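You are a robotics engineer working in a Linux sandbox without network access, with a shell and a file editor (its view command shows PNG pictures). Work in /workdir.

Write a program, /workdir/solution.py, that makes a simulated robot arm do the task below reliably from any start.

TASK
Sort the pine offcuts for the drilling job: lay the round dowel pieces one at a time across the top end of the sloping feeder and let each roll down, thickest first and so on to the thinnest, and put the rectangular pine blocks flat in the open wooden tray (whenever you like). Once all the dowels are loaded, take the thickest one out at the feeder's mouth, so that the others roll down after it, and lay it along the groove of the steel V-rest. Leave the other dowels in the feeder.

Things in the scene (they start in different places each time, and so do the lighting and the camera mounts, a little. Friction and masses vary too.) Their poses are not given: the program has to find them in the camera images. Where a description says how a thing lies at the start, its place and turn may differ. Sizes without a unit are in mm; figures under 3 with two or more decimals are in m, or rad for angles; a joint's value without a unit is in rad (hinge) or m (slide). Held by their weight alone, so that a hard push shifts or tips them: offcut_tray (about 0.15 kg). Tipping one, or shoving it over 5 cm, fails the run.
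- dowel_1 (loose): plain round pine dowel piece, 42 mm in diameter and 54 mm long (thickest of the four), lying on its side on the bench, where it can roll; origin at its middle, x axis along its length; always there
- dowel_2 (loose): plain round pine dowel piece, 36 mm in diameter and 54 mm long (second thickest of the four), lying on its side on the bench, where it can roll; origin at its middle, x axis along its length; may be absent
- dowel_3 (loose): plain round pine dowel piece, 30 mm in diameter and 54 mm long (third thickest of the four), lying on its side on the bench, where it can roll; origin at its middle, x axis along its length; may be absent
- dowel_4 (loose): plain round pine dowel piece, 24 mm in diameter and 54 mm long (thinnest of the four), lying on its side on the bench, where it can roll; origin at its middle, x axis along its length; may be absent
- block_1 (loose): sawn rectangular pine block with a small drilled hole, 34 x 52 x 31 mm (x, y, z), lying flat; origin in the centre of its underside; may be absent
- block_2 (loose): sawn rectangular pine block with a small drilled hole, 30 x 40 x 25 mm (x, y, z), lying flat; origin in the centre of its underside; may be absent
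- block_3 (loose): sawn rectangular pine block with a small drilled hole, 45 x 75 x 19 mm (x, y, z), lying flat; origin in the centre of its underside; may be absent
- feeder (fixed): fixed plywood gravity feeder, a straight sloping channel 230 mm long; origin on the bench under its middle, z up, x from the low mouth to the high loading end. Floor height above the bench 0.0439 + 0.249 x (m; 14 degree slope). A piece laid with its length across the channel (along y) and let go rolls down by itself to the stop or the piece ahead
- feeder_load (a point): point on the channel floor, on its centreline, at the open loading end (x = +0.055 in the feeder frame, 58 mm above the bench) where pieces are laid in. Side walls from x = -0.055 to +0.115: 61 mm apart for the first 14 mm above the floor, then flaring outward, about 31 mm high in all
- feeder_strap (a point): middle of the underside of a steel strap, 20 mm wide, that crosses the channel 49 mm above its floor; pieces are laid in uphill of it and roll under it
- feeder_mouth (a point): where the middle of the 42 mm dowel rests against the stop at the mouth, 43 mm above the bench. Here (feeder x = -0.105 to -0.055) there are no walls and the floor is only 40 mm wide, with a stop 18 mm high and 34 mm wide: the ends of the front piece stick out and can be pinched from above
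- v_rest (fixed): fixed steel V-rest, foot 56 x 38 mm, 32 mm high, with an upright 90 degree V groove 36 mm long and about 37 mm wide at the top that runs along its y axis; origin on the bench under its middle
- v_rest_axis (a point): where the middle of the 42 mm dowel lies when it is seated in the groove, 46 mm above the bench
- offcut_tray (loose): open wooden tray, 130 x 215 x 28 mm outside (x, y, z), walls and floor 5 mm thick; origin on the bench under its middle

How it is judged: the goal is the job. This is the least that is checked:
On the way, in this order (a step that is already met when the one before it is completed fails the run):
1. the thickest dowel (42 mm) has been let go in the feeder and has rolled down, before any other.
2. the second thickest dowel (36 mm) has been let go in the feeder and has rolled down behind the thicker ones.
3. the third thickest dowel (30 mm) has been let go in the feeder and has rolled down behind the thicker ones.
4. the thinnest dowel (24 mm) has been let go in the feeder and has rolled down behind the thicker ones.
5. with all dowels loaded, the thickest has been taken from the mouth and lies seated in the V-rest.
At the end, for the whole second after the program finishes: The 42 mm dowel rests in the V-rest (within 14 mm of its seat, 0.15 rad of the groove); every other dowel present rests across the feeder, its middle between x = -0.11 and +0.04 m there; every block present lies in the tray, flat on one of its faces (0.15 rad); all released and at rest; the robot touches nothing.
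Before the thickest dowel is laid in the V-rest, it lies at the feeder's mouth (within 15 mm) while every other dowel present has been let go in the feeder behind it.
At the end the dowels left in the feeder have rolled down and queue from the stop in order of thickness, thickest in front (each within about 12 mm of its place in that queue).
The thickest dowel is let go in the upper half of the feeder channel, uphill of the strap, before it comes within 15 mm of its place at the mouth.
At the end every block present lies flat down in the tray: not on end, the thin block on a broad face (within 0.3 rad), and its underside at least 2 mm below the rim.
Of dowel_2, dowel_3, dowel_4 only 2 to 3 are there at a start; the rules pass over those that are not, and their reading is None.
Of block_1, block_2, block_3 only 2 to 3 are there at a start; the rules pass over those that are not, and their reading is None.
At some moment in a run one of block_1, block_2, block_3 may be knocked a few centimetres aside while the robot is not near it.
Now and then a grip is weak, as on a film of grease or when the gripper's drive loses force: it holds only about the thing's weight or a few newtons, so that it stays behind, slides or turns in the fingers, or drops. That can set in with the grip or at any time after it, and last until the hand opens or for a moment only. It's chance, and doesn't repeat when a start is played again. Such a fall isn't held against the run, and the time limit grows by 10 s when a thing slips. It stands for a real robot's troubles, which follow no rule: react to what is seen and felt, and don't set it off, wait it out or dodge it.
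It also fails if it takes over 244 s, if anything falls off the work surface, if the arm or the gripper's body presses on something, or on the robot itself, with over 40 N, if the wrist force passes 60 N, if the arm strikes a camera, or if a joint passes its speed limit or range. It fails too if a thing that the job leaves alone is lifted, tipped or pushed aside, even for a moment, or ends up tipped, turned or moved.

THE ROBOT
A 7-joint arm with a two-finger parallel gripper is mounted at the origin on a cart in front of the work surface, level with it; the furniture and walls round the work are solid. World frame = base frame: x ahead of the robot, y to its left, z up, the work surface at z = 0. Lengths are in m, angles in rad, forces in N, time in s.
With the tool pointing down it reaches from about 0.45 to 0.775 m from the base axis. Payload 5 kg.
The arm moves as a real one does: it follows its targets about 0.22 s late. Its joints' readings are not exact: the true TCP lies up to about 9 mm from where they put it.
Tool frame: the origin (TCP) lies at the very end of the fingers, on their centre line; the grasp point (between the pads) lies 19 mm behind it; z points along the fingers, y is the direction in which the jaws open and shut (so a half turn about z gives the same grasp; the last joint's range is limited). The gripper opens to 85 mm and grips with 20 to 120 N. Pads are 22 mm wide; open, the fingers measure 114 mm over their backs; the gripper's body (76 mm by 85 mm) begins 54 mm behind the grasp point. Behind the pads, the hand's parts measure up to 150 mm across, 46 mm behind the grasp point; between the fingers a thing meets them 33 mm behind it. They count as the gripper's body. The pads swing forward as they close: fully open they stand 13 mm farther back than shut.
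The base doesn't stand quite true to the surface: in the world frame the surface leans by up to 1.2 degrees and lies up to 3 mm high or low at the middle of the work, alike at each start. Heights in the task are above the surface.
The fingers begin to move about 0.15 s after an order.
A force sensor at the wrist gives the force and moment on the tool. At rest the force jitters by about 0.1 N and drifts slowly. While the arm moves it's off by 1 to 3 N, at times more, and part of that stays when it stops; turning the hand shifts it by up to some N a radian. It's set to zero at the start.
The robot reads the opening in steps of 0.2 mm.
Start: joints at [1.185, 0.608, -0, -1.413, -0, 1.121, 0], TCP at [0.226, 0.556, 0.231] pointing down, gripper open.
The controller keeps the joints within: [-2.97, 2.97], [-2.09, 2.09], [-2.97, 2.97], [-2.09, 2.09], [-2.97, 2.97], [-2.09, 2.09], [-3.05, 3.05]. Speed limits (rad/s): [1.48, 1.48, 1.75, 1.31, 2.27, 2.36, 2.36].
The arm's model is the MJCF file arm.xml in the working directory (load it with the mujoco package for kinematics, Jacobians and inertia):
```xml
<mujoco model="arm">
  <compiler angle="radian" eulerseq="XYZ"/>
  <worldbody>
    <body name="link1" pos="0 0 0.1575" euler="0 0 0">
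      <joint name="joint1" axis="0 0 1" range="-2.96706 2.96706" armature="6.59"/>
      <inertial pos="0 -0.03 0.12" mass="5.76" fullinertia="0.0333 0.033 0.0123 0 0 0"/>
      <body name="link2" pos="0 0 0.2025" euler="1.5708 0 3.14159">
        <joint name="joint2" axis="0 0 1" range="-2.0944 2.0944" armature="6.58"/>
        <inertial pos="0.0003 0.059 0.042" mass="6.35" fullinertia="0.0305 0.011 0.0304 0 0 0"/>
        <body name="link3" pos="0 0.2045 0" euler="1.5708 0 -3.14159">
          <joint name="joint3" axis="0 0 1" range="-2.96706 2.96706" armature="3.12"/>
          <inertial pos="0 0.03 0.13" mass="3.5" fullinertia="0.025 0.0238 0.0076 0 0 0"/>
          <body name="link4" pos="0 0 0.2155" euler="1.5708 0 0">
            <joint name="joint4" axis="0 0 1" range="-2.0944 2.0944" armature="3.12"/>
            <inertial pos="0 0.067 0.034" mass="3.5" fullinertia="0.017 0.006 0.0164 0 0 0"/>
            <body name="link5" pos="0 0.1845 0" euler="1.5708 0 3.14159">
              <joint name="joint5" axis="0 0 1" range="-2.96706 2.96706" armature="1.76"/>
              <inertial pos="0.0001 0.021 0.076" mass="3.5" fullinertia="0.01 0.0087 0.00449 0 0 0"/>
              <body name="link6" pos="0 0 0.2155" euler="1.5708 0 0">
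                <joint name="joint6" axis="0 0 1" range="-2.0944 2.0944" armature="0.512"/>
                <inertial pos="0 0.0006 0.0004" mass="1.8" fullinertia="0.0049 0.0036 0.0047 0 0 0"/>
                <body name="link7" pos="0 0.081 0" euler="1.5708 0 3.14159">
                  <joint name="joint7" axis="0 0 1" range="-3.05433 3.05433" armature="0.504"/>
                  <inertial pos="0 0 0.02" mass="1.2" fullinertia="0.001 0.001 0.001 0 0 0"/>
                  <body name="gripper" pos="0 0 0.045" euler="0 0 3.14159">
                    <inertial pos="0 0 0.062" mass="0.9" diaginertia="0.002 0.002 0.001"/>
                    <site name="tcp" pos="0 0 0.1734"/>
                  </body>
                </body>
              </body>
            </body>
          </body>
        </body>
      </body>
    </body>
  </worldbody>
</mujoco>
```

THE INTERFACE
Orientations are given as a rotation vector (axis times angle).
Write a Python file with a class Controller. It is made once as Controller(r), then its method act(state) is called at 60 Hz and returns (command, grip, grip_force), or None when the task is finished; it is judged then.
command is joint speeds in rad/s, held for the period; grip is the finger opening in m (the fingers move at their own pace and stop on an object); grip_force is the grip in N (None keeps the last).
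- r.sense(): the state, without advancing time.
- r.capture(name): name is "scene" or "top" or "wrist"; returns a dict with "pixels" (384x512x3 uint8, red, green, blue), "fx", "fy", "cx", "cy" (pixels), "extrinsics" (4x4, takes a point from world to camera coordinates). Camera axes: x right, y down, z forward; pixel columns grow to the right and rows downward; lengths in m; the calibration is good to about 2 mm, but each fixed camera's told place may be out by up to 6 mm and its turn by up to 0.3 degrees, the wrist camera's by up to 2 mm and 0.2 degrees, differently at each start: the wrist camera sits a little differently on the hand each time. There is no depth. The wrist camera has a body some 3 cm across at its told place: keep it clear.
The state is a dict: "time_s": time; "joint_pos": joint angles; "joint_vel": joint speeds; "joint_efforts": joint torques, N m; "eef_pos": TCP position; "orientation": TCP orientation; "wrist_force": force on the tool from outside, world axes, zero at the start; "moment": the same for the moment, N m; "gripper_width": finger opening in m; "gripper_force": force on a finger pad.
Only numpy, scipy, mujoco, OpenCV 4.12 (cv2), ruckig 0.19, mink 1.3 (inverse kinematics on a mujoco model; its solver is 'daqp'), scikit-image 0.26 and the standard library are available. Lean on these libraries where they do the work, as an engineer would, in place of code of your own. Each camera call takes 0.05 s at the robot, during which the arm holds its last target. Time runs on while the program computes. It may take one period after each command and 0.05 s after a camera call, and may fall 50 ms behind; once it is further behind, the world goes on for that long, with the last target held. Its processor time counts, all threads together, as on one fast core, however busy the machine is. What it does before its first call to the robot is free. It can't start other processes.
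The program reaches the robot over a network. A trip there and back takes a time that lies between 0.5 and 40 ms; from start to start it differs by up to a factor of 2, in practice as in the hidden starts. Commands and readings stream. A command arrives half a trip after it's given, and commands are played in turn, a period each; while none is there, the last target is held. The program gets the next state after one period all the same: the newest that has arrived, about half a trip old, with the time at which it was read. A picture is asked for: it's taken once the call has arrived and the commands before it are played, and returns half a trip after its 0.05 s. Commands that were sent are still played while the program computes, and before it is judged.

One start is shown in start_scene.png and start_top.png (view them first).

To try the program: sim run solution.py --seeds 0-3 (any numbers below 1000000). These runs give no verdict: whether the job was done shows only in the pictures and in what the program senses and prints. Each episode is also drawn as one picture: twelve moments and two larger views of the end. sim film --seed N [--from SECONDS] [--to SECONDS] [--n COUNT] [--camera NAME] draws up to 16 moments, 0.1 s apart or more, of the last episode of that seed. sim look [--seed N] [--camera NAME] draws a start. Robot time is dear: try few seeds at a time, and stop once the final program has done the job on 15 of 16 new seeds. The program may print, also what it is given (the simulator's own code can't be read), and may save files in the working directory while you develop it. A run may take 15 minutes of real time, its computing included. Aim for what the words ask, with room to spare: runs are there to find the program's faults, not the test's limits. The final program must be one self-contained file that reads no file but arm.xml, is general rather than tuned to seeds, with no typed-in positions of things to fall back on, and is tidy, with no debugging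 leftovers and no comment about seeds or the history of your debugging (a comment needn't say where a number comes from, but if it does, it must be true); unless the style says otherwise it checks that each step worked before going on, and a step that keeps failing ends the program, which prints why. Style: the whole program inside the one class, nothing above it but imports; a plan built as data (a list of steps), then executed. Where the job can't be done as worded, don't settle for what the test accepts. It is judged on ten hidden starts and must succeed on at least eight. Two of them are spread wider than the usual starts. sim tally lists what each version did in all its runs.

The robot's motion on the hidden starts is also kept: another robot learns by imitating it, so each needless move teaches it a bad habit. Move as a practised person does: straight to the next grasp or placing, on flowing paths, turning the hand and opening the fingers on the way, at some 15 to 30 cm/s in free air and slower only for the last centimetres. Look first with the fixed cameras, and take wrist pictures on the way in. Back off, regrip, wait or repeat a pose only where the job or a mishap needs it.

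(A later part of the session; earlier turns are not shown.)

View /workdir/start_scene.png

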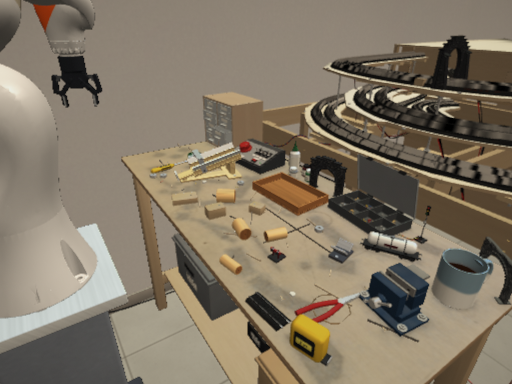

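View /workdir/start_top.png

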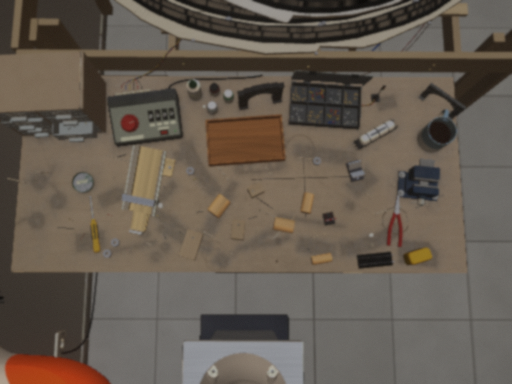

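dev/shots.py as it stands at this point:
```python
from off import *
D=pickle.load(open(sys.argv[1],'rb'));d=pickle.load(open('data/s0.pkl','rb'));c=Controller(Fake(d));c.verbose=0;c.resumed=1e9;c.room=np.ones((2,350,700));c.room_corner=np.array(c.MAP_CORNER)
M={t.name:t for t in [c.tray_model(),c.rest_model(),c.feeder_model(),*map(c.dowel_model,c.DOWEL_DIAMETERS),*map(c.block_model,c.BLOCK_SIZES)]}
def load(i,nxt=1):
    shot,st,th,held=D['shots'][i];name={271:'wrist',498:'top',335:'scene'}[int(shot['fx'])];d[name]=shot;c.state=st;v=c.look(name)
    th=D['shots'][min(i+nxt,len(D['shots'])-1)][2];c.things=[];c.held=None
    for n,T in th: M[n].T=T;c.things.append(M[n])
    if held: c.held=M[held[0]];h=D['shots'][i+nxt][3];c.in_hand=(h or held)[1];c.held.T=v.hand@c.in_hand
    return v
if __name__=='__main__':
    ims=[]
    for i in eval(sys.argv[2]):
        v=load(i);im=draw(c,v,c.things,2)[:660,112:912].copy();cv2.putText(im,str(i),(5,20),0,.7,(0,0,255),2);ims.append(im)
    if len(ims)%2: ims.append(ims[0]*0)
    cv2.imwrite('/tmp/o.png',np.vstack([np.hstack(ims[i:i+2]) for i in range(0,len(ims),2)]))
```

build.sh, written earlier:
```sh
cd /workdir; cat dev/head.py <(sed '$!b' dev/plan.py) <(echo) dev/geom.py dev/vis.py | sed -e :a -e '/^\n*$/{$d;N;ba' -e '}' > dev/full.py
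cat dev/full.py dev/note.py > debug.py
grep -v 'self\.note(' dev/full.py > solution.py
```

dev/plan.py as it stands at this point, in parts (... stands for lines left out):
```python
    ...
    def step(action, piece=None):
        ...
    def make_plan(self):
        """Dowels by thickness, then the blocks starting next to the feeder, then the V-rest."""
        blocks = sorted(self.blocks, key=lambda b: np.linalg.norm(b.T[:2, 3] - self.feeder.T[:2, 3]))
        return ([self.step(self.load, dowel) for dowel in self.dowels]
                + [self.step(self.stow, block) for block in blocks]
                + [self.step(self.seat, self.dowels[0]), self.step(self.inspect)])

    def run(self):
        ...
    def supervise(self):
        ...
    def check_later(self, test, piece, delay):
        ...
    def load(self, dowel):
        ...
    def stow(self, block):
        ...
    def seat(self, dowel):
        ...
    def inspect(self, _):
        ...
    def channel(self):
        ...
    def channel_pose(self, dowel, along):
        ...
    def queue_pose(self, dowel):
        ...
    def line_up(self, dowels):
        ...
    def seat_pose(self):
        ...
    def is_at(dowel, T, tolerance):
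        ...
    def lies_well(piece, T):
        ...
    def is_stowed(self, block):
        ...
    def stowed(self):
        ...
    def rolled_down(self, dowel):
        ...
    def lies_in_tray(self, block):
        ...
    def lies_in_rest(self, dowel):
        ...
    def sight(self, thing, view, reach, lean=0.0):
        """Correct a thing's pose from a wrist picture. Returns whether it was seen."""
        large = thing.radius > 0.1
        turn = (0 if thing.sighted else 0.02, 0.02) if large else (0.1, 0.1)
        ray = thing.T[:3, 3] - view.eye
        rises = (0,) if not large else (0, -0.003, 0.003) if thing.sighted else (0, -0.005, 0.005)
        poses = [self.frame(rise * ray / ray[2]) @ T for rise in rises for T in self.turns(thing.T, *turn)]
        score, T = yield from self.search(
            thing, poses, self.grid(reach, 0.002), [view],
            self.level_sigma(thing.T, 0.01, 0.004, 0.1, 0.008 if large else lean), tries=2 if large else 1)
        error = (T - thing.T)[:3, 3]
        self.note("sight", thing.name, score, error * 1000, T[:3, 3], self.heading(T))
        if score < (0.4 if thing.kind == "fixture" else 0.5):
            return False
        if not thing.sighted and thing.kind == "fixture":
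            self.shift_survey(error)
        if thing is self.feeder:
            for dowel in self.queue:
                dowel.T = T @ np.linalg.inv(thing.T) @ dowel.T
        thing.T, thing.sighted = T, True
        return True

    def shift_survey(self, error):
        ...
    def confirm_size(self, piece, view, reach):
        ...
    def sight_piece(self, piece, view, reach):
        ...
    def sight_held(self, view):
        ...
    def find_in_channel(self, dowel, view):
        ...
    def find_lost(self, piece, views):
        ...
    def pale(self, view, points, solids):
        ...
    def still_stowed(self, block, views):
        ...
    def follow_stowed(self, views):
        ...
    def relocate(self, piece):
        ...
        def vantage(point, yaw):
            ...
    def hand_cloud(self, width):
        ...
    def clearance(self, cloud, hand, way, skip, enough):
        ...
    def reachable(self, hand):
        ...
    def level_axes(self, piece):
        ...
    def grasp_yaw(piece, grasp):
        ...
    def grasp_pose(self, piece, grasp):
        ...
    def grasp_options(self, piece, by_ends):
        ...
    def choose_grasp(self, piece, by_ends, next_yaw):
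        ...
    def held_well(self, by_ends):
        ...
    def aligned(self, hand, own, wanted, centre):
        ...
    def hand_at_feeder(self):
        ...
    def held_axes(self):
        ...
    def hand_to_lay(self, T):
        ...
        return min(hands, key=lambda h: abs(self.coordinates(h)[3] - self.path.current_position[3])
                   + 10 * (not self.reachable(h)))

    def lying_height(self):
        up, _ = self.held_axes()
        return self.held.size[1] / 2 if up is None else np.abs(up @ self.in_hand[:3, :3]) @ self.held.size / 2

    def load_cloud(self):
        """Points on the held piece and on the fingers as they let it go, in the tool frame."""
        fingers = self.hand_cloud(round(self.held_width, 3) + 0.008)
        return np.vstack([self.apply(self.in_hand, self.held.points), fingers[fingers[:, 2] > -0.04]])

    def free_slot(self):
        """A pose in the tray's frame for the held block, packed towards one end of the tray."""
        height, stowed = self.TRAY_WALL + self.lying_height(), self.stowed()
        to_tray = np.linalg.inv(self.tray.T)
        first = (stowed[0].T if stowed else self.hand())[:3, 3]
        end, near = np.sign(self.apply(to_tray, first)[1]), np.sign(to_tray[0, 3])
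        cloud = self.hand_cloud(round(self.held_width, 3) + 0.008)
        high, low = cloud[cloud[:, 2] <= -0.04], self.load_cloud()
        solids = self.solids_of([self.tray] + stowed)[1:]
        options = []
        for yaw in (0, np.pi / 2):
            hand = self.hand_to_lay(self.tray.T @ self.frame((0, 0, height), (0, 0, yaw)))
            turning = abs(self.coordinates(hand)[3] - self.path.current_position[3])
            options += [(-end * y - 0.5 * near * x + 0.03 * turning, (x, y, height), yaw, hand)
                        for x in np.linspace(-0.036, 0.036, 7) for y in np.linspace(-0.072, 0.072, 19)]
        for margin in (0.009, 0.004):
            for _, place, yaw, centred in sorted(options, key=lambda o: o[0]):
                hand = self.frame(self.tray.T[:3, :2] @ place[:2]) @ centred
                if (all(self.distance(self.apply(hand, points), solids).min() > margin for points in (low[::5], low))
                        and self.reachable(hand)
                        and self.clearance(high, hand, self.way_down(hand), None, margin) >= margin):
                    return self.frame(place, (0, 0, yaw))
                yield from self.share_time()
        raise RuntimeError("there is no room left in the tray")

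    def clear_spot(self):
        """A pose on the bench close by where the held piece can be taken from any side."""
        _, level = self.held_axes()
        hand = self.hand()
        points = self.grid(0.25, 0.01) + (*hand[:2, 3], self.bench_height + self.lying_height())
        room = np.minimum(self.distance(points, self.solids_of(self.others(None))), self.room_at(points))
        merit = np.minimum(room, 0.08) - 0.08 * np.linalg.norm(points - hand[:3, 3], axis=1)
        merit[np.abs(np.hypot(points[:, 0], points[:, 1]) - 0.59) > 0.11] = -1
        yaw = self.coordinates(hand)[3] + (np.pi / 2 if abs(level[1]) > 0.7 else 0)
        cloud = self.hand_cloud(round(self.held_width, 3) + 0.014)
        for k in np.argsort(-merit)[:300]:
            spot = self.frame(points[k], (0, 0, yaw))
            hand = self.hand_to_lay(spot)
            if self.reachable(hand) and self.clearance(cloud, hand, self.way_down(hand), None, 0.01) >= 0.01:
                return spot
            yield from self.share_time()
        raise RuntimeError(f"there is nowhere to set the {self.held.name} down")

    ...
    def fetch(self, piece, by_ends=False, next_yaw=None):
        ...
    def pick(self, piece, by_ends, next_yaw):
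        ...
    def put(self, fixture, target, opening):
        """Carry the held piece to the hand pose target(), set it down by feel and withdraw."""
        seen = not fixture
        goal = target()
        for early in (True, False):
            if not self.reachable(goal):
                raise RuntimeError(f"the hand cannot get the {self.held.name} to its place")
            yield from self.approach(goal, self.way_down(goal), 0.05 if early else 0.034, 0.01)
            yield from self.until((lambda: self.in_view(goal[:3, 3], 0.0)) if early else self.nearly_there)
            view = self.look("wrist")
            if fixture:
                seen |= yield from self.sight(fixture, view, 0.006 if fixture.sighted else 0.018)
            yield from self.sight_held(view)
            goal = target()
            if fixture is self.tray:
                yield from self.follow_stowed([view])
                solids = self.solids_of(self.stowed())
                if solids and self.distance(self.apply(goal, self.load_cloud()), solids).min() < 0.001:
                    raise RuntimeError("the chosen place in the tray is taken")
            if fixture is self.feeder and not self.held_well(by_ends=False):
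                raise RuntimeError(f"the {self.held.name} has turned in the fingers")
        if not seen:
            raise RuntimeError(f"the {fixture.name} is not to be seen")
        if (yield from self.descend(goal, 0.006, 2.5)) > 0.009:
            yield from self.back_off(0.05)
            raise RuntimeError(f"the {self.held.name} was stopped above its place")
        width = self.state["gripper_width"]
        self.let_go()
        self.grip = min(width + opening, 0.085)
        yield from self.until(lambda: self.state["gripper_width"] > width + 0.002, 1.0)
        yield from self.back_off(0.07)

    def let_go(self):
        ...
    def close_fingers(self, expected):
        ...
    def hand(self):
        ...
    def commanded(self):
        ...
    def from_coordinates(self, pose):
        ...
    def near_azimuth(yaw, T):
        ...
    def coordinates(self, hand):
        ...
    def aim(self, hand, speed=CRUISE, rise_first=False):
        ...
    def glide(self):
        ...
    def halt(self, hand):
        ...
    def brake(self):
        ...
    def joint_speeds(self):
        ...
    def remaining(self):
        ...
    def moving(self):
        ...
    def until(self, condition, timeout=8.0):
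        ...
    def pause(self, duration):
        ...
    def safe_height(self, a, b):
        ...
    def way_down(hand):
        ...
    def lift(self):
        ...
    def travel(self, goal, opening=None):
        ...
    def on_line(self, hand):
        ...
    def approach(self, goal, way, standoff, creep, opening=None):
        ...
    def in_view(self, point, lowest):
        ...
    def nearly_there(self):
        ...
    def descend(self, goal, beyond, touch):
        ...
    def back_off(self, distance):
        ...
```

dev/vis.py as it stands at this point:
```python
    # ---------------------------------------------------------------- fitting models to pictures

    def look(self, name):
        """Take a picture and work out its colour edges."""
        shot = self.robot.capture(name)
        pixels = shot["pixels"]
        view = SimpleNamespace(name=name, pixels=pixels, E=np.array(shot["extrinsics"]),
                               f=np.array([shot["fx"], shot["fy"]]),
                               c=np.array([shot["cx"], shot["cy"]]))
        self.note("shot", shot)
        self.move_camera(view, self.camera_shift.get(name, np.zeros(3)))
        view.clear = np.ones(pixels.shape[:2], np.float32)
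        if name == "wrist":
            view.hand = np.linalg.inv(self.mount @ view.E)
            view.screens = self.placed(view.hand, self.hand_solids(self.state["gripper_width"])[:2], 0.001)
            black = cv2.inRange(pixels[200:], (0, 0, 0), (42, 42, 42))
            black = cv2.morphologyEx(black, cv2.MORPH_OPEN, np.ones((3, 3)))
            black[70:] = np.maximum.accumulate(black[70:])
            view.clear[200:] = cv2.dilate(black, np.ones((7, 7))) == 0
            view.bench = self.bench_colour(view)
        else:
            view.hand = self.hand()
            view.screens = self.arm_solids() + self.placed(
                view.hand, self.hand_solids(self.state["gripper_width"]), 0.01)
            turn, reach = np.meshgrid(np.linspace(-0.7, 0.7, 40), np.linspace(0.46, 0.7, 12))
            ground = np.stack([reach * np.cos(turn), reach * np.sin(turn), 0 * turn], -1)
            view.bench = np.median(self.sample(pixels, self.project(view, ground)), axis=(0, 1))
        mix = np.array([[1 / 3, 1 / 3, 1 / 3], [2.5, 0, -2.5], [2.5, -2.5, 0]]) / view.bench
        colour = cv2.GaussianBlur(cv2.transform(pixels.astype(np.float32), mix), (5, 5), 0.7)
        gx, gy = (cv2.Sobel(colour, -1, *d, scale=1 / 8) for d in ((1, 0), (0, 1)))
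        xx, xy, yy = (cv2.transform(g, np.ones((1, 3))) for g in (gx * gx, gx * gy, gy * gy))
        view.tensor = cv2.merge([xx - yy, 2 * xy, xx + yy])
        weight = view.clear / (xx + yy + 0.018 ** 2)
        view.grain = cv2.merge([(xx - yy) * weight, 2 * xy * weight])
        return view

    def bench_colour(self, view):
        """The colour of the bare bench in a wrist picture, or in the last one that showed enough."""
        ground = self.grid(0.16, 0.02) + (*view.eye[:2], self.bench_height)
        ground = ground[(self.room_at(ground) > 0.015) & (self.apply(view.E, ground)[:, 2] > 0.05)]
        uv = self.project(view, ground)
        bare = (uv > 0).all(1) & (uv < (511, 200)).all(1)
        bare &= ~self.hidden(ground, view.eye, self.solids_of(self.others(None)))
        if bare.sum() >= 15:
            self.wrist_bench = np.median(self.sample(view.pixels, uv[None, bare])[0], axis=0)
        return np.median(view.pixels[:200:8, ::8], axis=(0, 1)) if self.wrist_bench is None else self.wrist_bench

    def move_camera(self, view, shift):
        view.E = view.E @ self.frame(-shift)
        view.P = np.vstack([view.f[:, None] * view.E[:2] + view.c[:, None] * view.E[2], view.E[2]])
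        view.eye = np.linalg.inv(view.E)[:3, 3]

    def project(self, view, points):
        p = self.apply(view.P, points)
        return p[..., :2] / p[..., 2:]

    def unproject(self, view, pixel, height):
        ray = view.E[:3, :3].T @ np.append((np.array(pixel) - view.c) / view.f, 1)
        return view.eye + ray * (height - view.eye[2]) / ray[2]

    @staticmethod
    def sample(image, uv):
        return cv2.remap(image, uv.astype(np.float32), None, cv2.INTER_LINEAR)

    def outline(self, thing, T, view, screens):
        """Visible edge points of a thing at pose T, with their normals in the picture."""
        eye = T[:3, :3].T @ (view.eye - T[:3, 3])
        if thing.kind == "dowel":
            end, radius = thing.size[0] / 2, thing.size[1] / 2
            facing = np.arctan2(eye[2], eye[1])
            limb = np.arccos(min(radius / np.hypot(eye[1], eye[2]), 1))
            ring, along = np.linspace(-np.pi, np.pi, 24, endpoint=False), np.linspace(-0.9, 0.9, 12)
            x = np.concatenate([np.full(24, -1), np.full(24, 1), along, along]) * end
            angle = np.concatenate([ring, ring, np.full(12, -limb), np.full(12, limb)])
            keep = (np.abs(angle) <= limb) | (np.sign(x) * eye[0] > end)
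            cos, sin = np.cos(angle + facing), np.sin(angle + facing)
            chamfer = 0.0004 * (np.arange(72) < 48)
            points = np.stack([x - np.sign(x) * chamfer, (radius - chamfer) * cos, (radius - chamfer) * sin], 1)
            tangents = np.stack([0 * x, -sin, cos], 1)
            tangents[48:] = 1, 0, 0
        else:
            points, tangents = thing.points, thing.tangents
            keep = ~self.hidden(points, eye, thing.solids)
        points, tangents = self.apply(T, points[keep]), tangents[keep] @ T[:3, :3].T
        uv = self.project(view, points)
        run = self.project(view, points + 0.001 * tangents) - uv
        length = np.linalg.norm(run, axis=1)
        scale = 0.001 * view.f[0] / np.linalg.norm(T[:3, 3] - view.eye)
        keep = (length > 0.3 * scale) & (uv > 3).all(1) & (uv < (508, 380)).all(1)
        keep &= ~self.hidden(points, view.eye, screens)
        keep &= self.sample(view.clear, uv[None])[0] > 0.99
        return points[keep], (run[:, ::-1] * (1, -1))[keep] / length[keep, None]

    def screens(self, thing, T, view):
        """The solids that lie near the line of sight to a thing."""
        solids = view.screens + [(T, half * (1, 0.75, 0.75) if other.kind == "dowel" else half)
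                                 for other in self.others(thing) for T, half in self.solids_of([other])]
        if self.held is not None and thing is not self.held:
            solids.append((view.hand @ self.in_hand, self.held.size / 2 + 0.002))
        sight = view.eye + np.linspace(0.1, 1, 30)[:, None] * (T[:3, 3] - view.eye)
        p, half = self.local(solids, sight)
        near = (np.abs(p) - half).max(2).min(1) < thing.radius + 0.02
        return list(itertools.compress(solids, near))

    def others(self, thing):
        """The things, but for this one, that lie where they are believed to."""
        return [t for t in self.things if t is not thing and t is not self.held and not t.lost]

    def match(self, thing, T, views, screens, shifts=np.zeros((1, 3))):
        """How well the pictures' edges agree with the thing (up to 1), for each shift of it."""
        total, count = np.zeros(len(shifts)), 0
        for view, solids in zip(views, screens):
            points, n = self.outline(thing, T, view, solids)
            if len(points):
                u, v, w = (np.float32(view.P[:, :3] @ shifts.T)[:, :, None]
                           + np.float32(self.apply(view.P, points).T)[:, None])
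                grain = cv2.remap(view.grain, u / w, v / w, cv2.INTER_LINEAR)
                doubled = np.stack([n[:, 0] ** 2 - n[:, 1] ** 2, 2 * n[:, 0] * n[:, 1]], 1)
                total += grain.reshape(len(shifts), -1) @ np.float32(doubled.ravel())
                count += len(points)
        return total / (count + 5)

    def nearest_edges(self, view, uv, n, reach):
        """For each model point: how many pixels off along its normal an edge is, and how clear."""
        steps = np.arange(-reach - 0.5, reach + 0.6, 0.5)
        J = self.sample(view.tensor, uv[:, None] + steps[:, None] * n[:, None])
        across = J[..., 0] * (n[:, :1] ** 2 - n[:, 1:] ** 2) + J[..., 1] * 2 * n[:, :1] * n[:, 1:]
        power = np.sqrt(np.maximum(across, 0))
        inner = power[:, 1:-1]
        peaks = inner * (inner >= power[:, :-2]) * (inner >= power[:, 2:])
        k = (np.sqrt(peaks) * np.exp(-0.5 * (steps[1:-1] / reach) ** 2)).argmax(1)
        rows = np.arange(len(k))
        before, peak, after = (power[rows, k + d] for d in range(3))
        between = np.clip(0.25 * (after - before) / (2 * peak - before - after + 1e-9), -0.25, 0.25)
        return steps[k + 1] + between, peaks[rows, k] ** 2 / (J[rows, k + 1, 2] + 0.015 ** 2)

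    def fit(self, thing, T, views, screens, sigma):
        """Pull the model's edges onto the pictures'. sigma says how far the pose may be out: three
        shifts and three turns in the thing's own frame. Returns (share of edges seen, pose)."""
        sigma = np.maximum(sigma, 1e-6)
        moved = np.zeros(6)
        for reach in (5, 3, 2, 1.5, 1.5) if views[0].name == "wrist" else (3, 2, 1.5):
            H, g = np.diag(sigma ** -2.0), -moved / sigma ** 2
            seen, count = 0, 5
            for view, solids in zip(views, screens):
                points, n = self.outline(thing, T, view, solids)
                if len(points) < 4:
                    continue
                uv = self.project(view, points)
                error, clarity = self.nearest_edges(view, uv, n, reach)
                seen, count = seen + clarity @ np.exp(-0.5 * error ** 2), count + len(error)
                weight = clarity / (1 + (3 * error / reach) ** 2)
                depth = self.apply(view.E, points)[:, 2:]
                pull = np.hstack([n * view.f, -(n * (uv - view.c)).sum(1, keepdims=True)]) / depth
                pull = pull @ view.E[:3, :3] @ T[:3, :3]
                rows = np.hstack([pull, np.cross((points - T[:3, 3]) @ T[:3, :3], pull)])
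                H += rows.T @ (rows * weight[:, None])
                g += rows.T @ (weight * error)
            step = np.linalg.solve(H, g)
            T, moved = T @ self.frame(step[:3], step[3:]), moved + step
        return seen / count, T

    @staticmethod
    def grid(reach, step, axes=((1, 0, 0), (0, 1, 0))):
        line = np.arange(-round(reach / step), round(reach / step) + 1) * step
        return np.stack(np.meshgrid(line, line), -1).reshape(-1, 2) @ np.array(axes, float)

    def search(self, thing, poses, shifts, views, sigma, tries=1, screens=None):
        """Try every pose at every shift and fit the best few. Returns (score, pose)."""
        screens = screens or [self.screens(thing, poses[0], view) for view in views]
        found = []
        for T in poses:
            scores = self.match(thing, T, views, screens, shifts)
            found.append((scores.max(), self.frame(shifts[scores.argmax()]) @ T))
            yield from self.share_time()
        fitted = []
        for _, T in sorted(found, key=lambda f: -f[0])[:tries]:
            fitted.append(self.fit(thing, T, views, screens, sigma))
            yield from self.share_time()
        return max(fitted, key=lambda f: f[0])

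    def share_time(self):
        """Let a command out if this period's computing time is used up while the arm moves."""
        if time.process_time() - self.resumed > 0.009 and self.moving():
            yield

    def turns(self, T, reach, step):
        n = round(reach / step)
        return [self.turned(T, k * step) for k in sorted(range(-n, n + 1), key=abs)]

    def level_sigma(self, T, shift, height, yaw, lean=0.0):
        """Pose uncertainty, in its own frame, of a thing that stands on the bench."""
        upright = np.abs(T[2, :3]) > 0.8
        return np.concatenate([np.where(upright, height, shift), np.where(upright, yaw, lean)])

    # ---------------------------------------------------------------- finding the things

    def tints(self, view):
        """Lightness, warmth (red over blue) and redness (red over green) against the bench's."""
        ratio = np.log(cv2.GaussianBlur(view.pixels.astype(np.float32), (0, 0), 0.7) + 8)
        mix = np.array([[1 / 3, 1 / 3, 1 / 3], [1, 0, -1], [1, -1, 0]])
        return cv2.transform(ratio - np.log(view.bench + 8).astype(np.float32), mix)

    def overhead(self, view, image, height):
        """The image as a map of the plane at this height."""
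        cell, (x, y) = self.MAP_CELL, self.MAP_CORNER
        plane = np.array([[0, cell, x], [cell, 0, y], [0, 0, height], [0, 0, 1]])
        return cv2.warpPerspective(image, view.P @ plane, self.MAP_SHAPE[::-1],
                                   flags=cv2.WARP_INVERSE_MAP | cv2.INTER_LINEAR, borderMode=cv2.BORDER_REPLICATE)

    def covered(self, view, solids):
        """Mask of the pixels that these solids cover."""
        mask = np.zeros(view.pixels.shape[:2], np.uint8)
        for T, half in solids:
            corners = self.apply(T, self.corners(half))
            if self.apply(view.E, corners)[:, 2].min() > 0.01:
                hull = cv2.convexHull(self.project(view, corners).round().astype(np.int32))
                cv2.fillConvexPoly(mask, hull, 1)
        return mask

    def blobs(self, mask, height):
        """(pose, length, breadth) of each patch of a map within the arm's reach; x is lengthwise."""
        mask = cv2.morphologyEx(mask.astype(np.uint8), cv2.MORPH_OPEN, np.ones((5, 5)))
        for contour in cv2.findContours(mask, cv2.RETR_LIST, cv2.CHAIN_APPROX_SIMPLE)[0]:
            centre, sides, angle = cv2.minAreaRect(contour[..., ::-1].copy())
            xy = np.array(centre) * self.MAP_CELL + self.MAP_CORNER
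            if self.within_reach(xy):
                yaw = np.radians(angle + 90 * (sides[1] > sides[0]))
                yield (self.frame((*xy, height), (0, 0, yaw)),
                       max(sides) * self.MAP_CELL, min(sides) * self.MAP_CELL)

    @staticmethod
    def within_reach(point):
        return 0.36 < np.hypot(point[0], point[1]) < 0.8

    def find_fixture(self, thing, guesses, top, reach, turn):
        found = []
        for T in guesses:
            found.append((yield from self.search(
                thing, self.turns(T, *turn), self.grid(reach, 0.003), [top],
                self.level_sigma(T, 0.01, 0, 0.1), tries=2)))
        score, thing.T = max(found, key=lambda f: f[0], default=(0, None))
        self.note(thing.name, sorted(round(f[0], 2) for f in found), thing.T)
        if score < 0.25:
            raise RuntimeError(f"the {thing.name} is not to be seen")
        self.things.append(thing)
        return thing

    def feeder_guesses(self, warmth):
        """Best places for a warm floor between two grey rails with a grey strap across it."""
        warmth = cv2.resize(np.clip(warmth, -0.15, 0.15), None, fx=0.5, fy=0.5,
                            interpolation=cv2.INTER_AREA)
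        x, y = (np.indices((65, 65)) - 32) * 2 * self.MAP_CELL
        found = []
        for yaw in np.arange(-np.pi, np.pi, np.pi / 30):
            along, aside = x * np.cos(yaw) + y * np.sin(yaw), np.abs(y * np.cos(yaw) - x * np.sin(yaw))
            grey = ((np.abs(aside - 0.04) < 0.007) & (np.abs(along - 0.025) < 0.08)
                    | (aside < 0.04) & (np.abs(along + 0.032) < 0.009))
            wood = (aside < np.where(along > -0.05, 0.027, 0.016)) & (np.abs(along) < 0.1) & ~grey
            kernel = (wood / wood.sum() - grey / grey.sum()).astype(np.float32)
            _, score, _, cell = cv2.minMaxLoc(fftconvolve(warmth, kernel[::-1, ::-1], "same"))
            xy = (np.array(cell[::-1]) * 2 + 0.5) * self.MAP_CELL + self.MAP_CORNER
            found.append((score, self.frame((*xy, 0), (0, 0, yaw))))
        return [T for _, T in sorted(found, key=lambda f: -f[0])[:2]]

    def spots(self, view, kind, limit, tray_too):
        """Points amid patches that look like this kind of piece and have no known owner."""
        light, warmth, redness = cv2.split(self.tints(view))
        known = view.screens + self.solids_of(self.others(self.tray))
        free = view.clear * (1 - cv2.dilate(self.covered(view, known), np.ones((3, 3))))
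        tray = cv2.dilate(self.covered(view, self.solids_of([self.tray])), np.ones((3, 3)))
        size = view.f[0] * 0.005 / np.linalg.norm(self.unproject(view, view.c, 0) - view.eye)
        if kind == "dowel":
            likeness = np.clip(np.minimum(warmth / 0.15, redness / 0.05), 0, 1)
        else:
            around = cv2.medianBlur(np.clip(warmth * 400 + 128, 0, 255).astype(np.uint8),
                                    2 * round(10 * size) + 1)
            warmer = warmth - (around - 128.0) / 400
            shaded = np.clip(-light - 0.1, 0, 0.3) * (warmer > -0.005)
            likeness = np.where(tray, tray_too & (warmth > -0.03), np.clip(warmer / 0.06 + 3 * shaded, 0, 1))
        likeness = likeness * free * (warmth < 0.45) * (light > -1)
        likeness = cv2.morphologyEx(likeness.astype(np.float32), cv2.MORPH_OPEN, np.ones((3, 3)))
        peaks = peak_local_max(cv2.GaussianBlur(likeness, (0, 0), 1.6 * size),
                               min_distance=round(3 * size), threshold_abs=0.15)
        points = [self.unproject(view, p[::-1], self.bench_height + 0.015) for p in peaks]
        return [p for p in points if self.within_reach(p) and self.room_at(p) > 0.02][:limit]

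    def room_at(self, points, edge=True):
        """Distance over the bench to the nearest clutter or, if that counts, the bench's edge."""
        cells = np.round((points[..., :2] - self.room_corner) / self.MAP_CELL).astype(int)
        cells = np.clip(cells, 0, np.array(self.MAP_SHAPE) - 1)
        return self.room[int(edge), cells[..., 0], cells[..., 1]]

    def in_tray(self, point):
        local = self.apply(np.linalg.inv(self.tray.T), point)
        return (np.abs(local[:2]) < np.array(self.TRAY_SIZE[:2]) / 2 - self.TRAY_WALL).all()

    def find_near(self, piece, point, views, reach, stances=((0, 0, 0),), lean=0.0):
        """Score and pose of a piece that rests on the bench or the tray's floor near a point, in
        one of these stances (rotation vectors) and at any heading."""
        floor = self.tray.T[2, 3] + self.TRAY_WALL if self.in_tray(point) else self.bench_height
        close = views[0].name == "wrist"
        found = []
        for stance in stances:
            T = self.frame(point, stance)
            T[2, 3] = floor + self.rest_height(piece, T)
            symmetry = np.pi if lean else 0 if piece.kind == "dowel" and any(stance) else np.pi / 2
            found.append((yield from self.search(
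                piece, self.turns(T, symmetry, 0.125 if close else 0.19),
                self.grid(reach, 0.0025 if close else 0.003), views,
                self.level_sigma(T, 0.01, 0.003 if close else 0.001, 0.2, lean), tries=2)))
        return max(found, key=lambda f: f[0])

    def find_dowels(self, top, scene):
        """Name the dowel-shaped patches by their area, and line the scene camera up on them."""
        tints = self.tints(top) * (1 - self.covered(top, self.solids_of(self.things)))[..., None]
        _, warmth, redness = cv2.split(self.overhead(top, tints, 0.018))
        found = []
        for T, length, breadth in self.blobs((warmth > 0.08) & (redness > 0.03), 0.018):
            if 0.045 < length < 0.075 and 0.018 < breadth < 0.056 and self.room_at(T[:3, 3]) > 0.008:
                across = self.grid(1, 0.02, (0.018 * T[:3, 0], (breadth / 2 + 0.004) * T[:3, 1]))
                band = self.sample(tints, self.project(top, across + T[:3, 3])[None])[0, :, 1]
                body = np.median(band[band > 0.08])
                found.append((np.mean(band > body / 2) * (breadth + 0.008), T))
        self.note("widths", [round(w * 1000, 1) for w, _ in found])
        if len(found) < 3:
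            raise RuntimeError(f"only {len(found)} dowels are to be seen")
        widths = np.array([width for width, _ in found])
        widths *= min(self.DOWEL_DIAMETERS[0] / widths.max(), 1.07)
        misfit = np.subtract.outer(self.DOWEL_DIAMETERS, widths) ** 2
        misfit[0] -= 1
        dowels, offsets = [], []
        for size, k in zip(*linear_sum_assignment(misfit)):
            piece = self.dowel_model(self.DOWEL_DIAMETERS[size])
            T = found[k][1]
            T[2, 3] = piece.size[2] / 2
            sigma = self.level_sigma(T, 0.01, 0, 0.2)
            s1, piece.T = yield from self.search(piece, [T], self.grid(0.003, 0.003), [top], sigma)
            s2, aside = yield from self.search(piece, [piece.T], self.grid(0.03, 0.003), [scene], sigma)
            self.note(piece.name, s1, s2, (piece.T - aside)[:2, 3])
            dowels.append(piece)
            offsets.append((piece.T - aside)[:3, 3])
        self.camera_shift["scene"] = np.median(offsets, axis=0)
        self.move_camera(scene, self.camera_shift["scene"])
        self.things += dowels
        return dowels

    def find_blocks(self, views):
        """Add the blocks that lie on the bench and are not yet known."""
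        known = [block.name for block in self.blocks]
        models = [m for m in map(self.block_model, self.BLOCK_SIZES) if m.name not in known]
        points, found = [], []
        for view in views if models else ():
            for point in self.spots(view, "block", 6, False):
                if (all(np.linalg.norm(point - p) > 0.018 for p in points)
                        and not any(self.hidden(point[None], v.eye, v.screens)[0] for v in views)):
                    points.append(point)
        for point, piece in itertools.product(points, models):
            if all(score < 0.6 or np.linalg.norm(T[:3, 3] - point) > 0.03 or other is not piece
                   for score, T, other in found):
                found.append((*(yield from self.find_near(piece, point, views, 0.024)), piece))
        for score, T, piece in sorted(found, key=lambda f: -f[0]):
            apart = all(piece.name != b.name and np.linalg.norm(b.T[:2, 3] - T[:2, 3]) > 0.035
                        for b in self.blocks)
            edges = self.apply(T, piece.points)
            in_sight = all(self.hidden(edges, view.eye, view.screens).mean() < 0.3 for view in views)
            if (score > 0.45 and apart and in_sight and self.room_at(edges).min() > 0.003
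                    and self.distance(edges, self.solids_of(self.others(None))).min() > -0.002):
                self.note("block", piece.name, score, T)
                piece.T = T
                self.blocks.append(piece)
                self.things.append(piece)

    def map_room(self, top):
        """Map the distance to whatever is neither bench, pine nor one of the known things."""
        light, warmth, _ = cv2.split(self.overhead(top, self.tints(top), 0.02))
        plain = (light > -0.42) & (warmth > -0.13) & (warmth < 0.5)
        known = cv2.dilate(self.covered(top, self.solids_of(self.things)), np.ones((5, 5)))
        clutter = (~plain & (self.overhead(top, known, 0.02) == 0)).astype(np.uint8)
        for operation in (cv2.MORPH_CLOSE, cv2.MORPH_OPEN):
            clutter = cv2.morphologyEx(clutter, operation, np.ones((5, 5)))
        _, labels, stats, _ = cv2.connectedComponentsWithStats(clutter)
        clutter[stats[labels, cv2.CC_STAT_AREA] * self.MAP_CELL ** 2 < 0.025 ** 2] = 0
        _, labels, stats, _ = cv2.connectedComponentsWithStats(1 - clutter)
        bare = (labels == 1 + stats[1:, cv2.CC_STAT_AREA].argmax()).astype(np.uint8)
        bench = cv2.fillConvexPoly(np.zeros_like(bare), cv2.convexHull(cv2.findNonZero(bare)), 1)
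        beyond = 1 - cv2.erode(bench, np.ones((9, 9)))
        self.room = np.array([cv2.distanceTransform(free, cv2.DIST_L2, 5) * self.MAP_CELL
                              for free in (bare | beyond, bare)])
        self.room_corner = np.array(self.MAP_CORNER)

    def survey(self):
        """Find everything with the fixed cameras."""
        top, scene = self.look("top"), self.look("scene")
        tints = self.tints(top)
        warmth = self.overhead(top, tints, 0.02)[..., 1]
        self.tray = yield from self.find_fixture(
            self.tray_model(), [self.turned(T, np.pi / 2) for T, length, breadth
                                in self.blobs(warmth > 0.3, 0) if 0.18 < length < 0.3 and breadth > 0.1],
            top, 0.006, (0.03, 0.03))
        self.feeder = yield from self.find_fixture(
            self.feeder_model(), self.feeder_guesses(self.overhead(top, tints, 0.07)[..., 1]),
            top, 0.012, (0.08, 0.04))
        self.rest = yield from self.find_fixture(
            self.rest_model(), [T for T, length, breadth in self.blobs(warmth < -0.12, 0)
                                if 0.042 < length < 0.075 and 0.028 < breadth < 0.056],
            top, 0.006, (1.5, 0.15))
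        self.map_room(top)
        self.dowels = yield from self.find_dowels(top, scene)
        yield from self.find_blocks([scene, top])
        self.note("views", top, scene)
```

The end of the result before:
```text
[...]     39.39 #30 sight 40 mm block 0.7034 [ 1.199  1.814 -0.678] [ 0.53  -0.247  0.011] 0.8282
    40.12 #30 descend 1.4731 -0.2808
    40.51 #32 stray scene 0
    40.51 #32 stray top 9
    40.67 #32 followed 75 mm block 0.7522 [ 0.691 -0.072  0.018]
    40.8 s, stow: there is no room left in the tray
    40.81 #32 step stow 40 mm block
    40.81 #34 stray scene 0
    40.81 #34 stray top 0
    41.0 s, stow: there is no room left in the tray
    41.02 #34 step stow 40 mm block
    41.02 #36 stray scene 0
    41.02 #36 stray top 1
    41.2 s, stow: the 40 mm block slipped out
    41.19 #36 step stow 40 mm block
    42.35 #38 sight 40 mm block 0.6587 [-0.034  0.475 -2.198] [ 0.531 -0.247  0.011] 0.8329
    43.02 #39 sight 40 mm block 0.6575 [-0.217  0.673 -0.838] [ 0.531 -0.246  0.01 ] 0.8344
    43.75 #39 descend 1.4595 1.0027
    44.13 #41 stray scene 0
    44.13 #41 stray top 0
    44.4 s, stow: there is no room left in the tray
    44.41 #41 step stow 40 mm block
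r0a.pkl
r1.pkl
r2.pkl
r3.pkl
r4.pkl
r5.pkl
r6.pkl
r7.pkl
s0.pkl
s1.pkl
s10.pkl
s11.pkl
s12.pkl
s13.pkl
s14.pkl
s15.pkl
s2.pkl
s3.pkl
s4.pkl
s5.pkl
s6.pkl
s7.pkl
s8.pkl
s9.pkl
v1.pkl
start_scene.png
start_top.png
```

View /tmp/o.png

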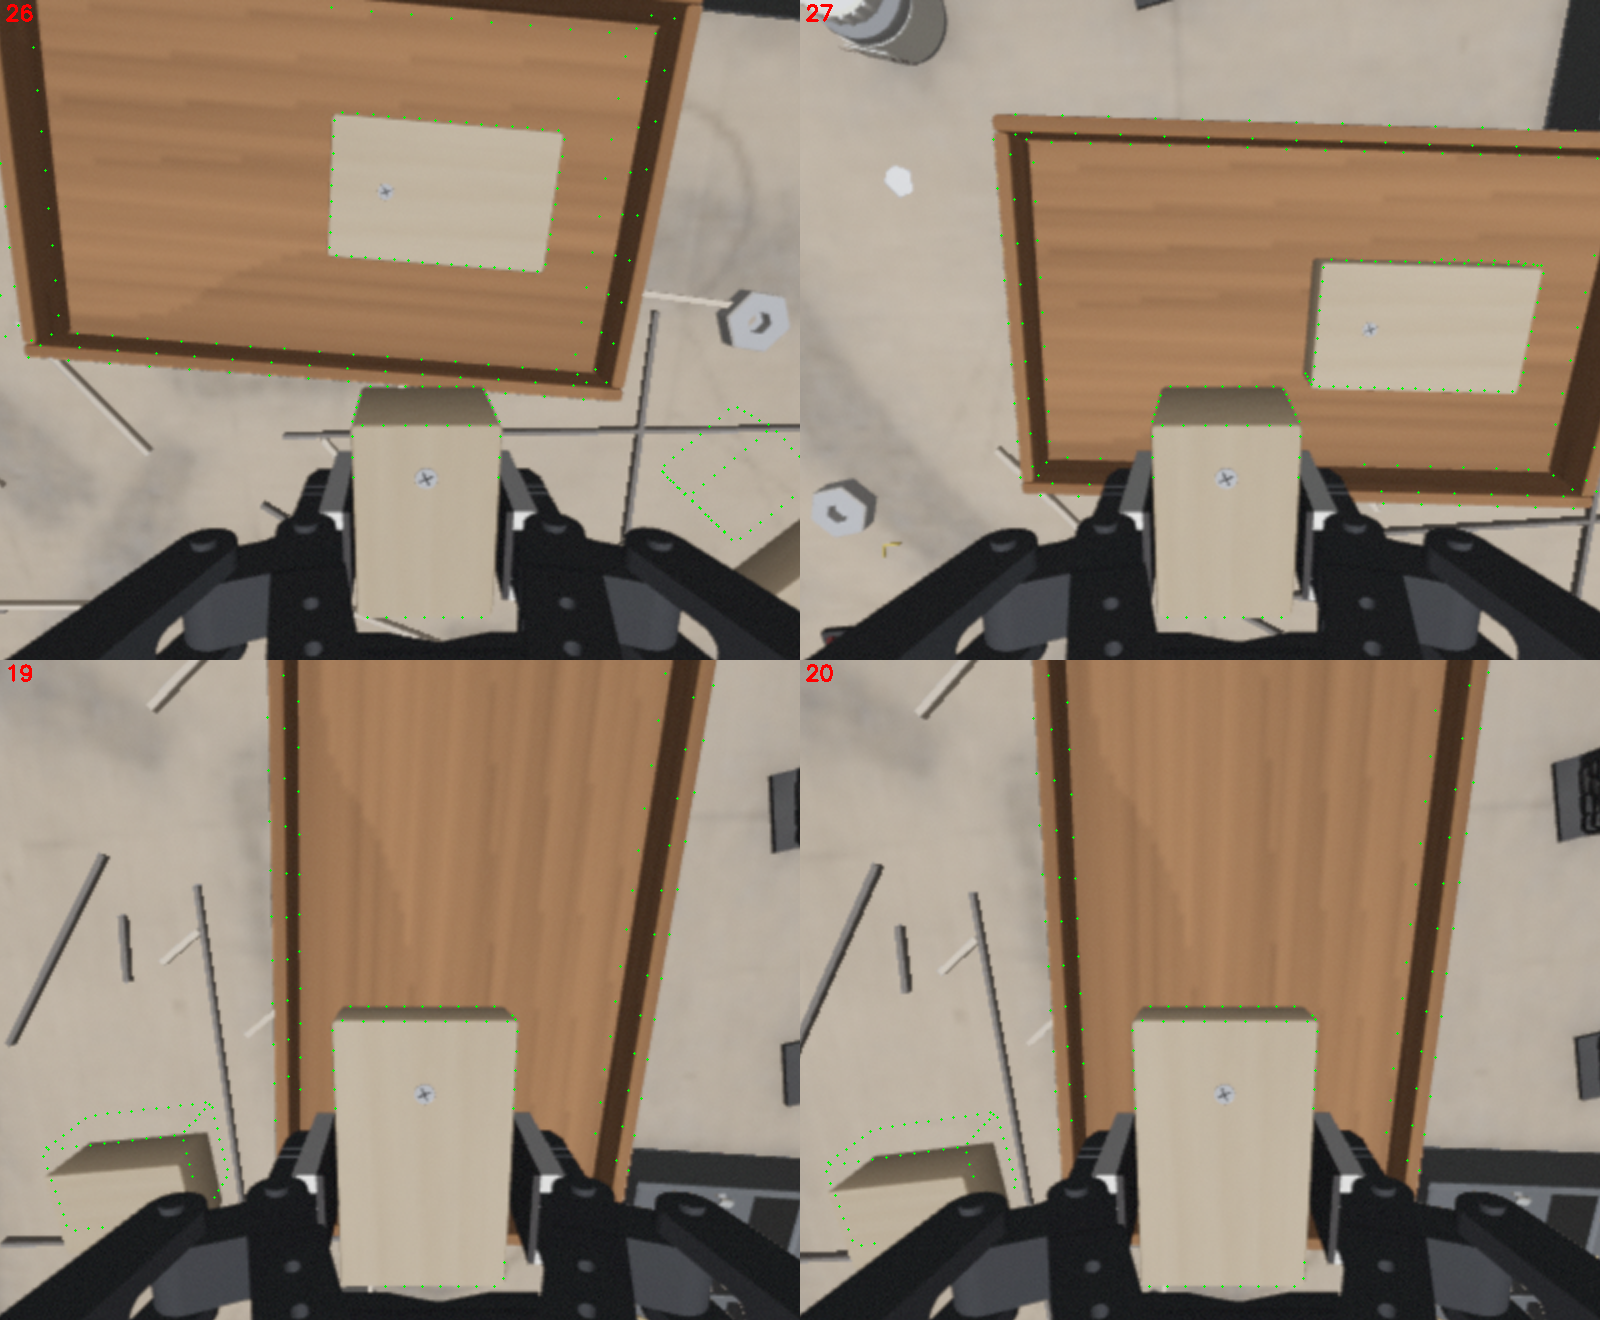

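```bash
cd /workdir && cat > dev/diff.py <<'E'
import pickle,sys,cv2,numpy as np
rows=[]
for s in sys.argv[1:]:
    D=pickle.load(open(f'data/r{s}.pkl','rb'));t=[x[0]['pixels'] for x in D['shots'] if int(x[0]['fx'])==498]
    a,b=t[0],t[-1];d=np.clip(np.abs(a.astype(int)-b)*3,0,255).astype(np.uint8)
    rows.append(np.hstack([x[40:340,:,::-1] for x in (a,b,d)]))
cv2.imwrite('/tmp/o.png',np.vstack(rows))
E
python dev/diff.py 1 2 3
```

View /tmp/o.png

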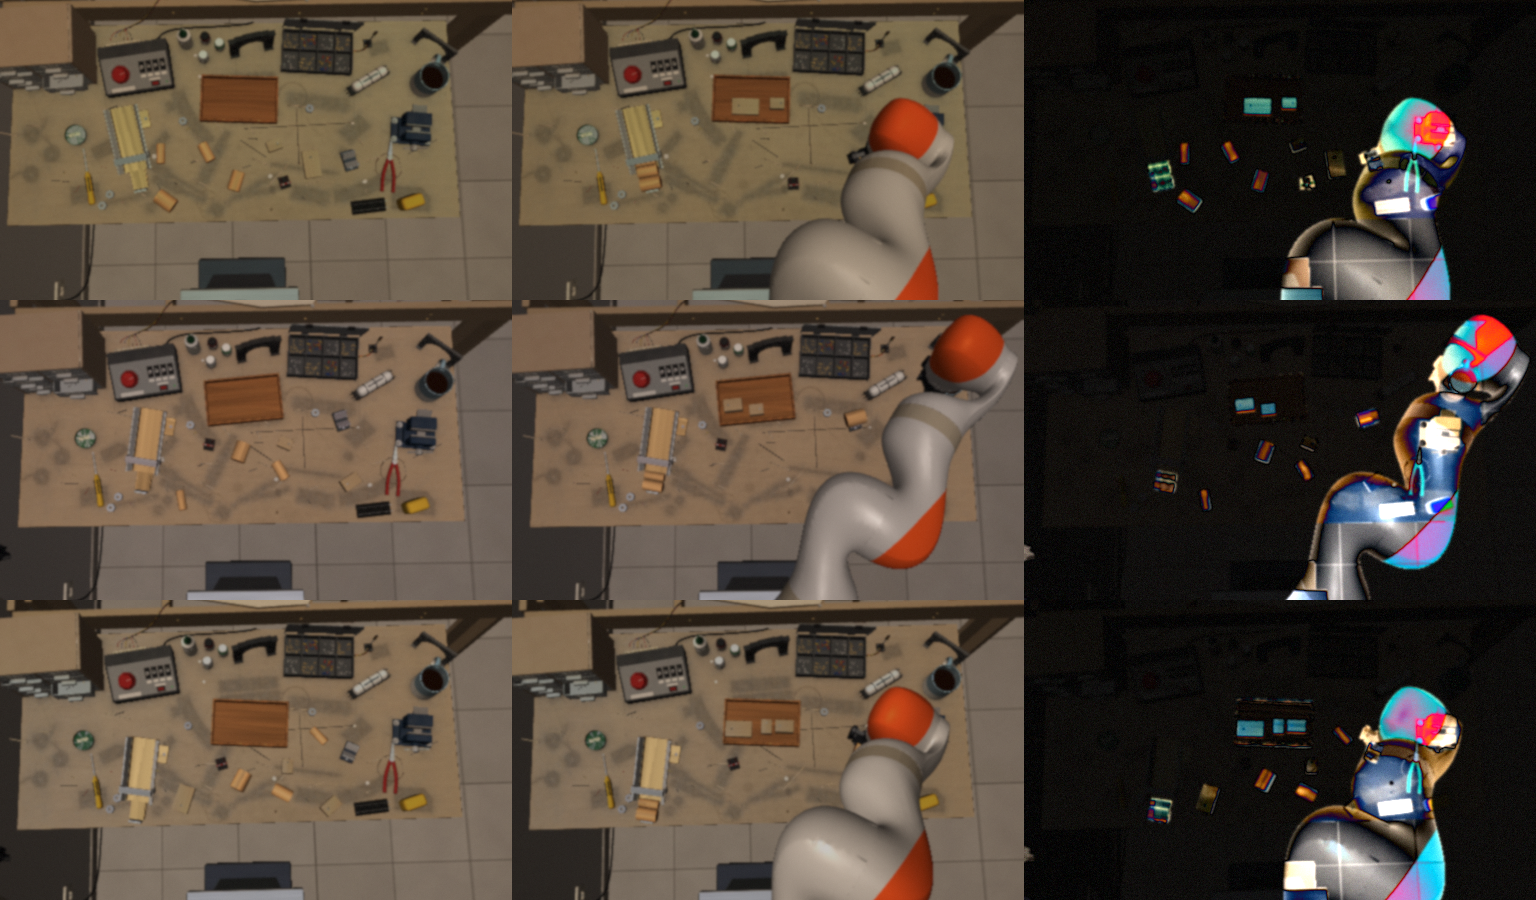

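```bash
cd /workdir && cat > /tmp/ed.py <<'E'
def rep(f,a,b):
    s=open(f).read(); assert s.count(a)==1,(s.count(a),a); open(f,'w').write(s.replace(a,b))
def cut(f,a,b,new):
    s=open(f).read(); i=s.index(a); j=s.index(b,i); open(f,'w').write(s[:i]+new+s[j:])
P,V,G,H='dev/plan.py','dev/vis.py','dev/geom.py','dev/head.py'
E
cat > /tmp/e1.py <<'E'
exec(open('/tmp/ed.py').read())
cut(P,'        """Dowels by thickness, then','        return ([self.step','''        """Dowels by thickness, then the blocks from large to small, then the V-rest."""
        blocks = sorted(self.blocks, key=lambda b: -b.radius)
''')
cut(P,'    def free_slot','    def clear_spot','''    def free_slot(self):
        """A pose in the tray's frame for the held block, packed towards one end of the tray."""
        height, stowed = self.TRAY_WALL + self.lying_height(), self.stowed()
        to_tray = np.linalg.inv(self.tray.T)
        first = (stowed[0].T if stowed else self.hand())[:3, 3]
        end, near = np.sign(self.apply(to_tray, first)[1]), np.sign(to_tray[0, 3])
        taken = np.reshape([self.apply(to_tray @ b.T, np.vstack([b.points[::2], np.zeros(3)]))[:, :2]
                            for b in stowed] and np.vstack(
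            [self.apply(to_tray @ b.T, np.vstack([b.points[::2], np.zeros(3)]))[:, :2] for b in stowed]), (-1, 2))
        cloud = self.hand_cloud(round(self.held_width, 3) + 0.008)
        for margin in (0.009, 0.005, 0.002):
            options = []
            for yaw in (0, np.pi / 2):
                hand = self.hand_to_lay(self.tray.T @ self.frame((0, 0, height), (0, 0, yaw)))
                parts = [self.apply(to_tray @ hand, points)[:, :2] for points in self.load_clouds()]
                low, high = np.array([p.min(0) for p in parts]), np.array([p.max(0) for p in parts])
                wall = np.array(self.TRAY_SIZE[:2]) / 2 - self.TRAY_WALL - margin
                least, most = -wall - low.min(0), wall - high.max(0)
                if (least > most).any():
                    continue
                places = np.array(list(itertools.product(*map(np.linspace, least, most, (5, 50)))))
                around = (taken - places[:, None])[:, :, None]
                gaps = np.linalg.norm(around - np.clip(around, low, high), axis=3).min(axis=(1, 2), initial=1)
                turning = abs(self.coordinates(hand)[3] - self.path.current_position[3])
                options += [(high[0, 1] - end * y - 0.2 * near * x + 0.015 * turning, (x, y, height), yaw, hand)
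                            for x, y in places[gaps > margin]]
                yield from self.share_time()
            for _, place, yaw, centred in sorted(options, key=lambda o: o[0]):
                hand = self.frame(self.tray.T[:3, :2] @ place[:2]) @ centred
                if self.reachable(hand) and self.clearance(
                        cloud[cloud[:, 2] <= -0.04], hand, self.way_down(hand), None, margin) >= margin:
                    return self.frame(place, (0, 0, yaw))
                yield from self.share_time()
        raise RuntimeError("there is no room left in the tray")

''')
cut(P,'        taken = np.reshape(','        cloud = self.hand_cloud(round(self.held_width, 3) + 0.008)\n        for margin','''        taken = np.array([point[:2] for b in stowed
                          for point in self.apply(to_tray @ b.T, [*b.points[::2], (0, 0, 0)])]).reshape(-1, 2)
''')
rep(P,'def load_cloud(self)','def load_clouds(self)')
rep(P,'return np.vstack([self.apply(self.in_hand, self.held.points), fingers[fingers[:, 2] > -0.04]])','return self.apply(self.in_hand, self.held.points), fingers[fingers[:, 2] > -0.04]')
rep(P,'self.apply(goal, self.load_cloud())','self.apply(goal, np.vstack(self.load_clouds()))')
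rep(V,'sigma, tries=1, screens=None):\n        """Try every pose at every shift and fit the best few. Returns (score, pose)."""','sigma, tries=1, screens=None, toll=0.0):\n        """Try every pose at every shift, at this toll per metre, and fit the best few.\n        Returns (score, pose)."""')
rep(V,'scores = self.match(thing, T, views, screens, shifts)','scores = self.match(thing, T, views, screens, shifts) - toll * np.linalg.norm(shifts, axis=1)')
rep(P,'tries=2 if large else 1)','tries=2 if large else 1, toll=5)')
rep(P,'(0.4 if thing.kind == "fixture" else 0.5)','(0.5 if thing.kind == "dowel" else 0.42)')
rep(P,'0.006 if fixture.sighted else 0.018)','0.01 if fixture.sighted else 0.018)')
E
python /tmp/e1.py; bash dev/build.sh; cat > dev/rt.py <<'E'
from shots import *
c.verbose=1;c.feeder=M['feeder'];c.room_corner=np.zeros(2)
ids=eval(sys.argv[2]);n='tray'
load(ids[0],0);T=M[n].T.copy();M[n].sighted=False;print(T[:3,3])
for i in ids:
    v=load(i,0);M[n].T=T;t=time.process_time();run(c.sight(M[n],v,.01 if M[n].sighted else .018));T=M[n].T;print('      ',i,round(time.process_time()-t,3),T[2,:2])
E
export OMP_NUM_THREADS=1 OPENBLAS_NUM_THREADS=1; for a in "4 19,20,26,27" "5 19,20,26,27" "6 24,25,31,32" "7 19,20,26,27"; do set -- $a; python dev/rt.py data/r$1.pkl $2; done
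```

```text
[ 0.694 -0.022 -0.002]
30.11 #1 sight tray 0.6725 [ 0.835  2.851 -3.111] [ 0.695 -0.019 -0.005] 3.1157
       19 0.039 [0.004 0.   ]
30.52 #2 sight tray 0.6901 [0.997 2.062 5.046] [ 0.696 -0.017  0.   ] 3.1165
       20 0.026 [-0.012  0.003]
36.72 #3 sight tray 0.6897 [0.689 0.395 2.349] [ 0.697 -0.017  0.003] 3.1164
       26 0.025 [-0.011  0.009]
37.12 #4 sight tray 0.6993 [-0.494  0.153 -1.736] [ 0.696 -0.017  0.001] 3.1161
       27 0.024 [-0.017  0.008]
[ 0.665 -0.032 -0.001]
27.22 #1 sight tray 0.6748 [2.368 6.076 3.436] [ 0.668 -0.026  0.002] 3.0828
       19 0.035 [-0.001  0.007]
27.62 #2 sight tray 0.7449 [-0.651  0.448 -0.206] [ 0.667 -0.025  0.002] 3.0817
       20 0.017 [0.001 0.013]
34.11 #3 sight tray 0.6866 [ 0.544 -0.089 -0.613] [ 0.668 -0.026  0.001] 3.0835
       26 0.027 [0.003 0.007]
34.19 #4 sight tray 0.7151 [0.102 0.469 0.022] [ 0.668 -0.025  0.001] 3.0841
       27 0.024 [0.005 0.007]
[0.704 0.008 0.001]
36.00 #1 sight tray 0.7115 [-0.301 -0.369  3.017] [0.703 0.008 0.004] -3.1183
       24 0.046 [0.001 0.004]
36.12 #2 sight tray 0.6937 [0.047 0.051 0.312] [0.703 0.008 0.004] -3.1194
       25 0.028 [0.001 0.006]
43.07 #3 sight tray 0.6488 [ 0.547 -2.392 -0.375] [0.704 0.006 0.004] -3.114
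       31 0.022 [-0.004  0.006]
43.48 #4 sight tray 0.7436 [-0.318  2.35   0.226] [0.704 0.008 0.004] -3.1141
       32 0.024 [-0.002  0.002]
[ 0.688 -0.045 -0.001]
28.51 #1 sight tray 0.7053 [ 2.204 -5.55   3.589] [ 0.69  -0.051  0.003] 3.082
       19 0.035 [0.003 0.004]
28.59 #2 sight tray 0.7088 [-0.002  0.367  0.105] [ 0.69  -0.05   0.003] 3.0809
       20 0.021 [0.007 0.007]
34.58 #3 sight tray 0.6551 [-0.54   2.107  0.288] [ 0.689 -0.048  0.003] 3.0856
       26 0.021 [0.001 0.017]
34.97 #4 sight tray 0.6982 [ 0.021  0.662 -0.381] [ 0.689 -0.048  0.003] 3.0811
       27 0.023 [-0.012  0.011]
```

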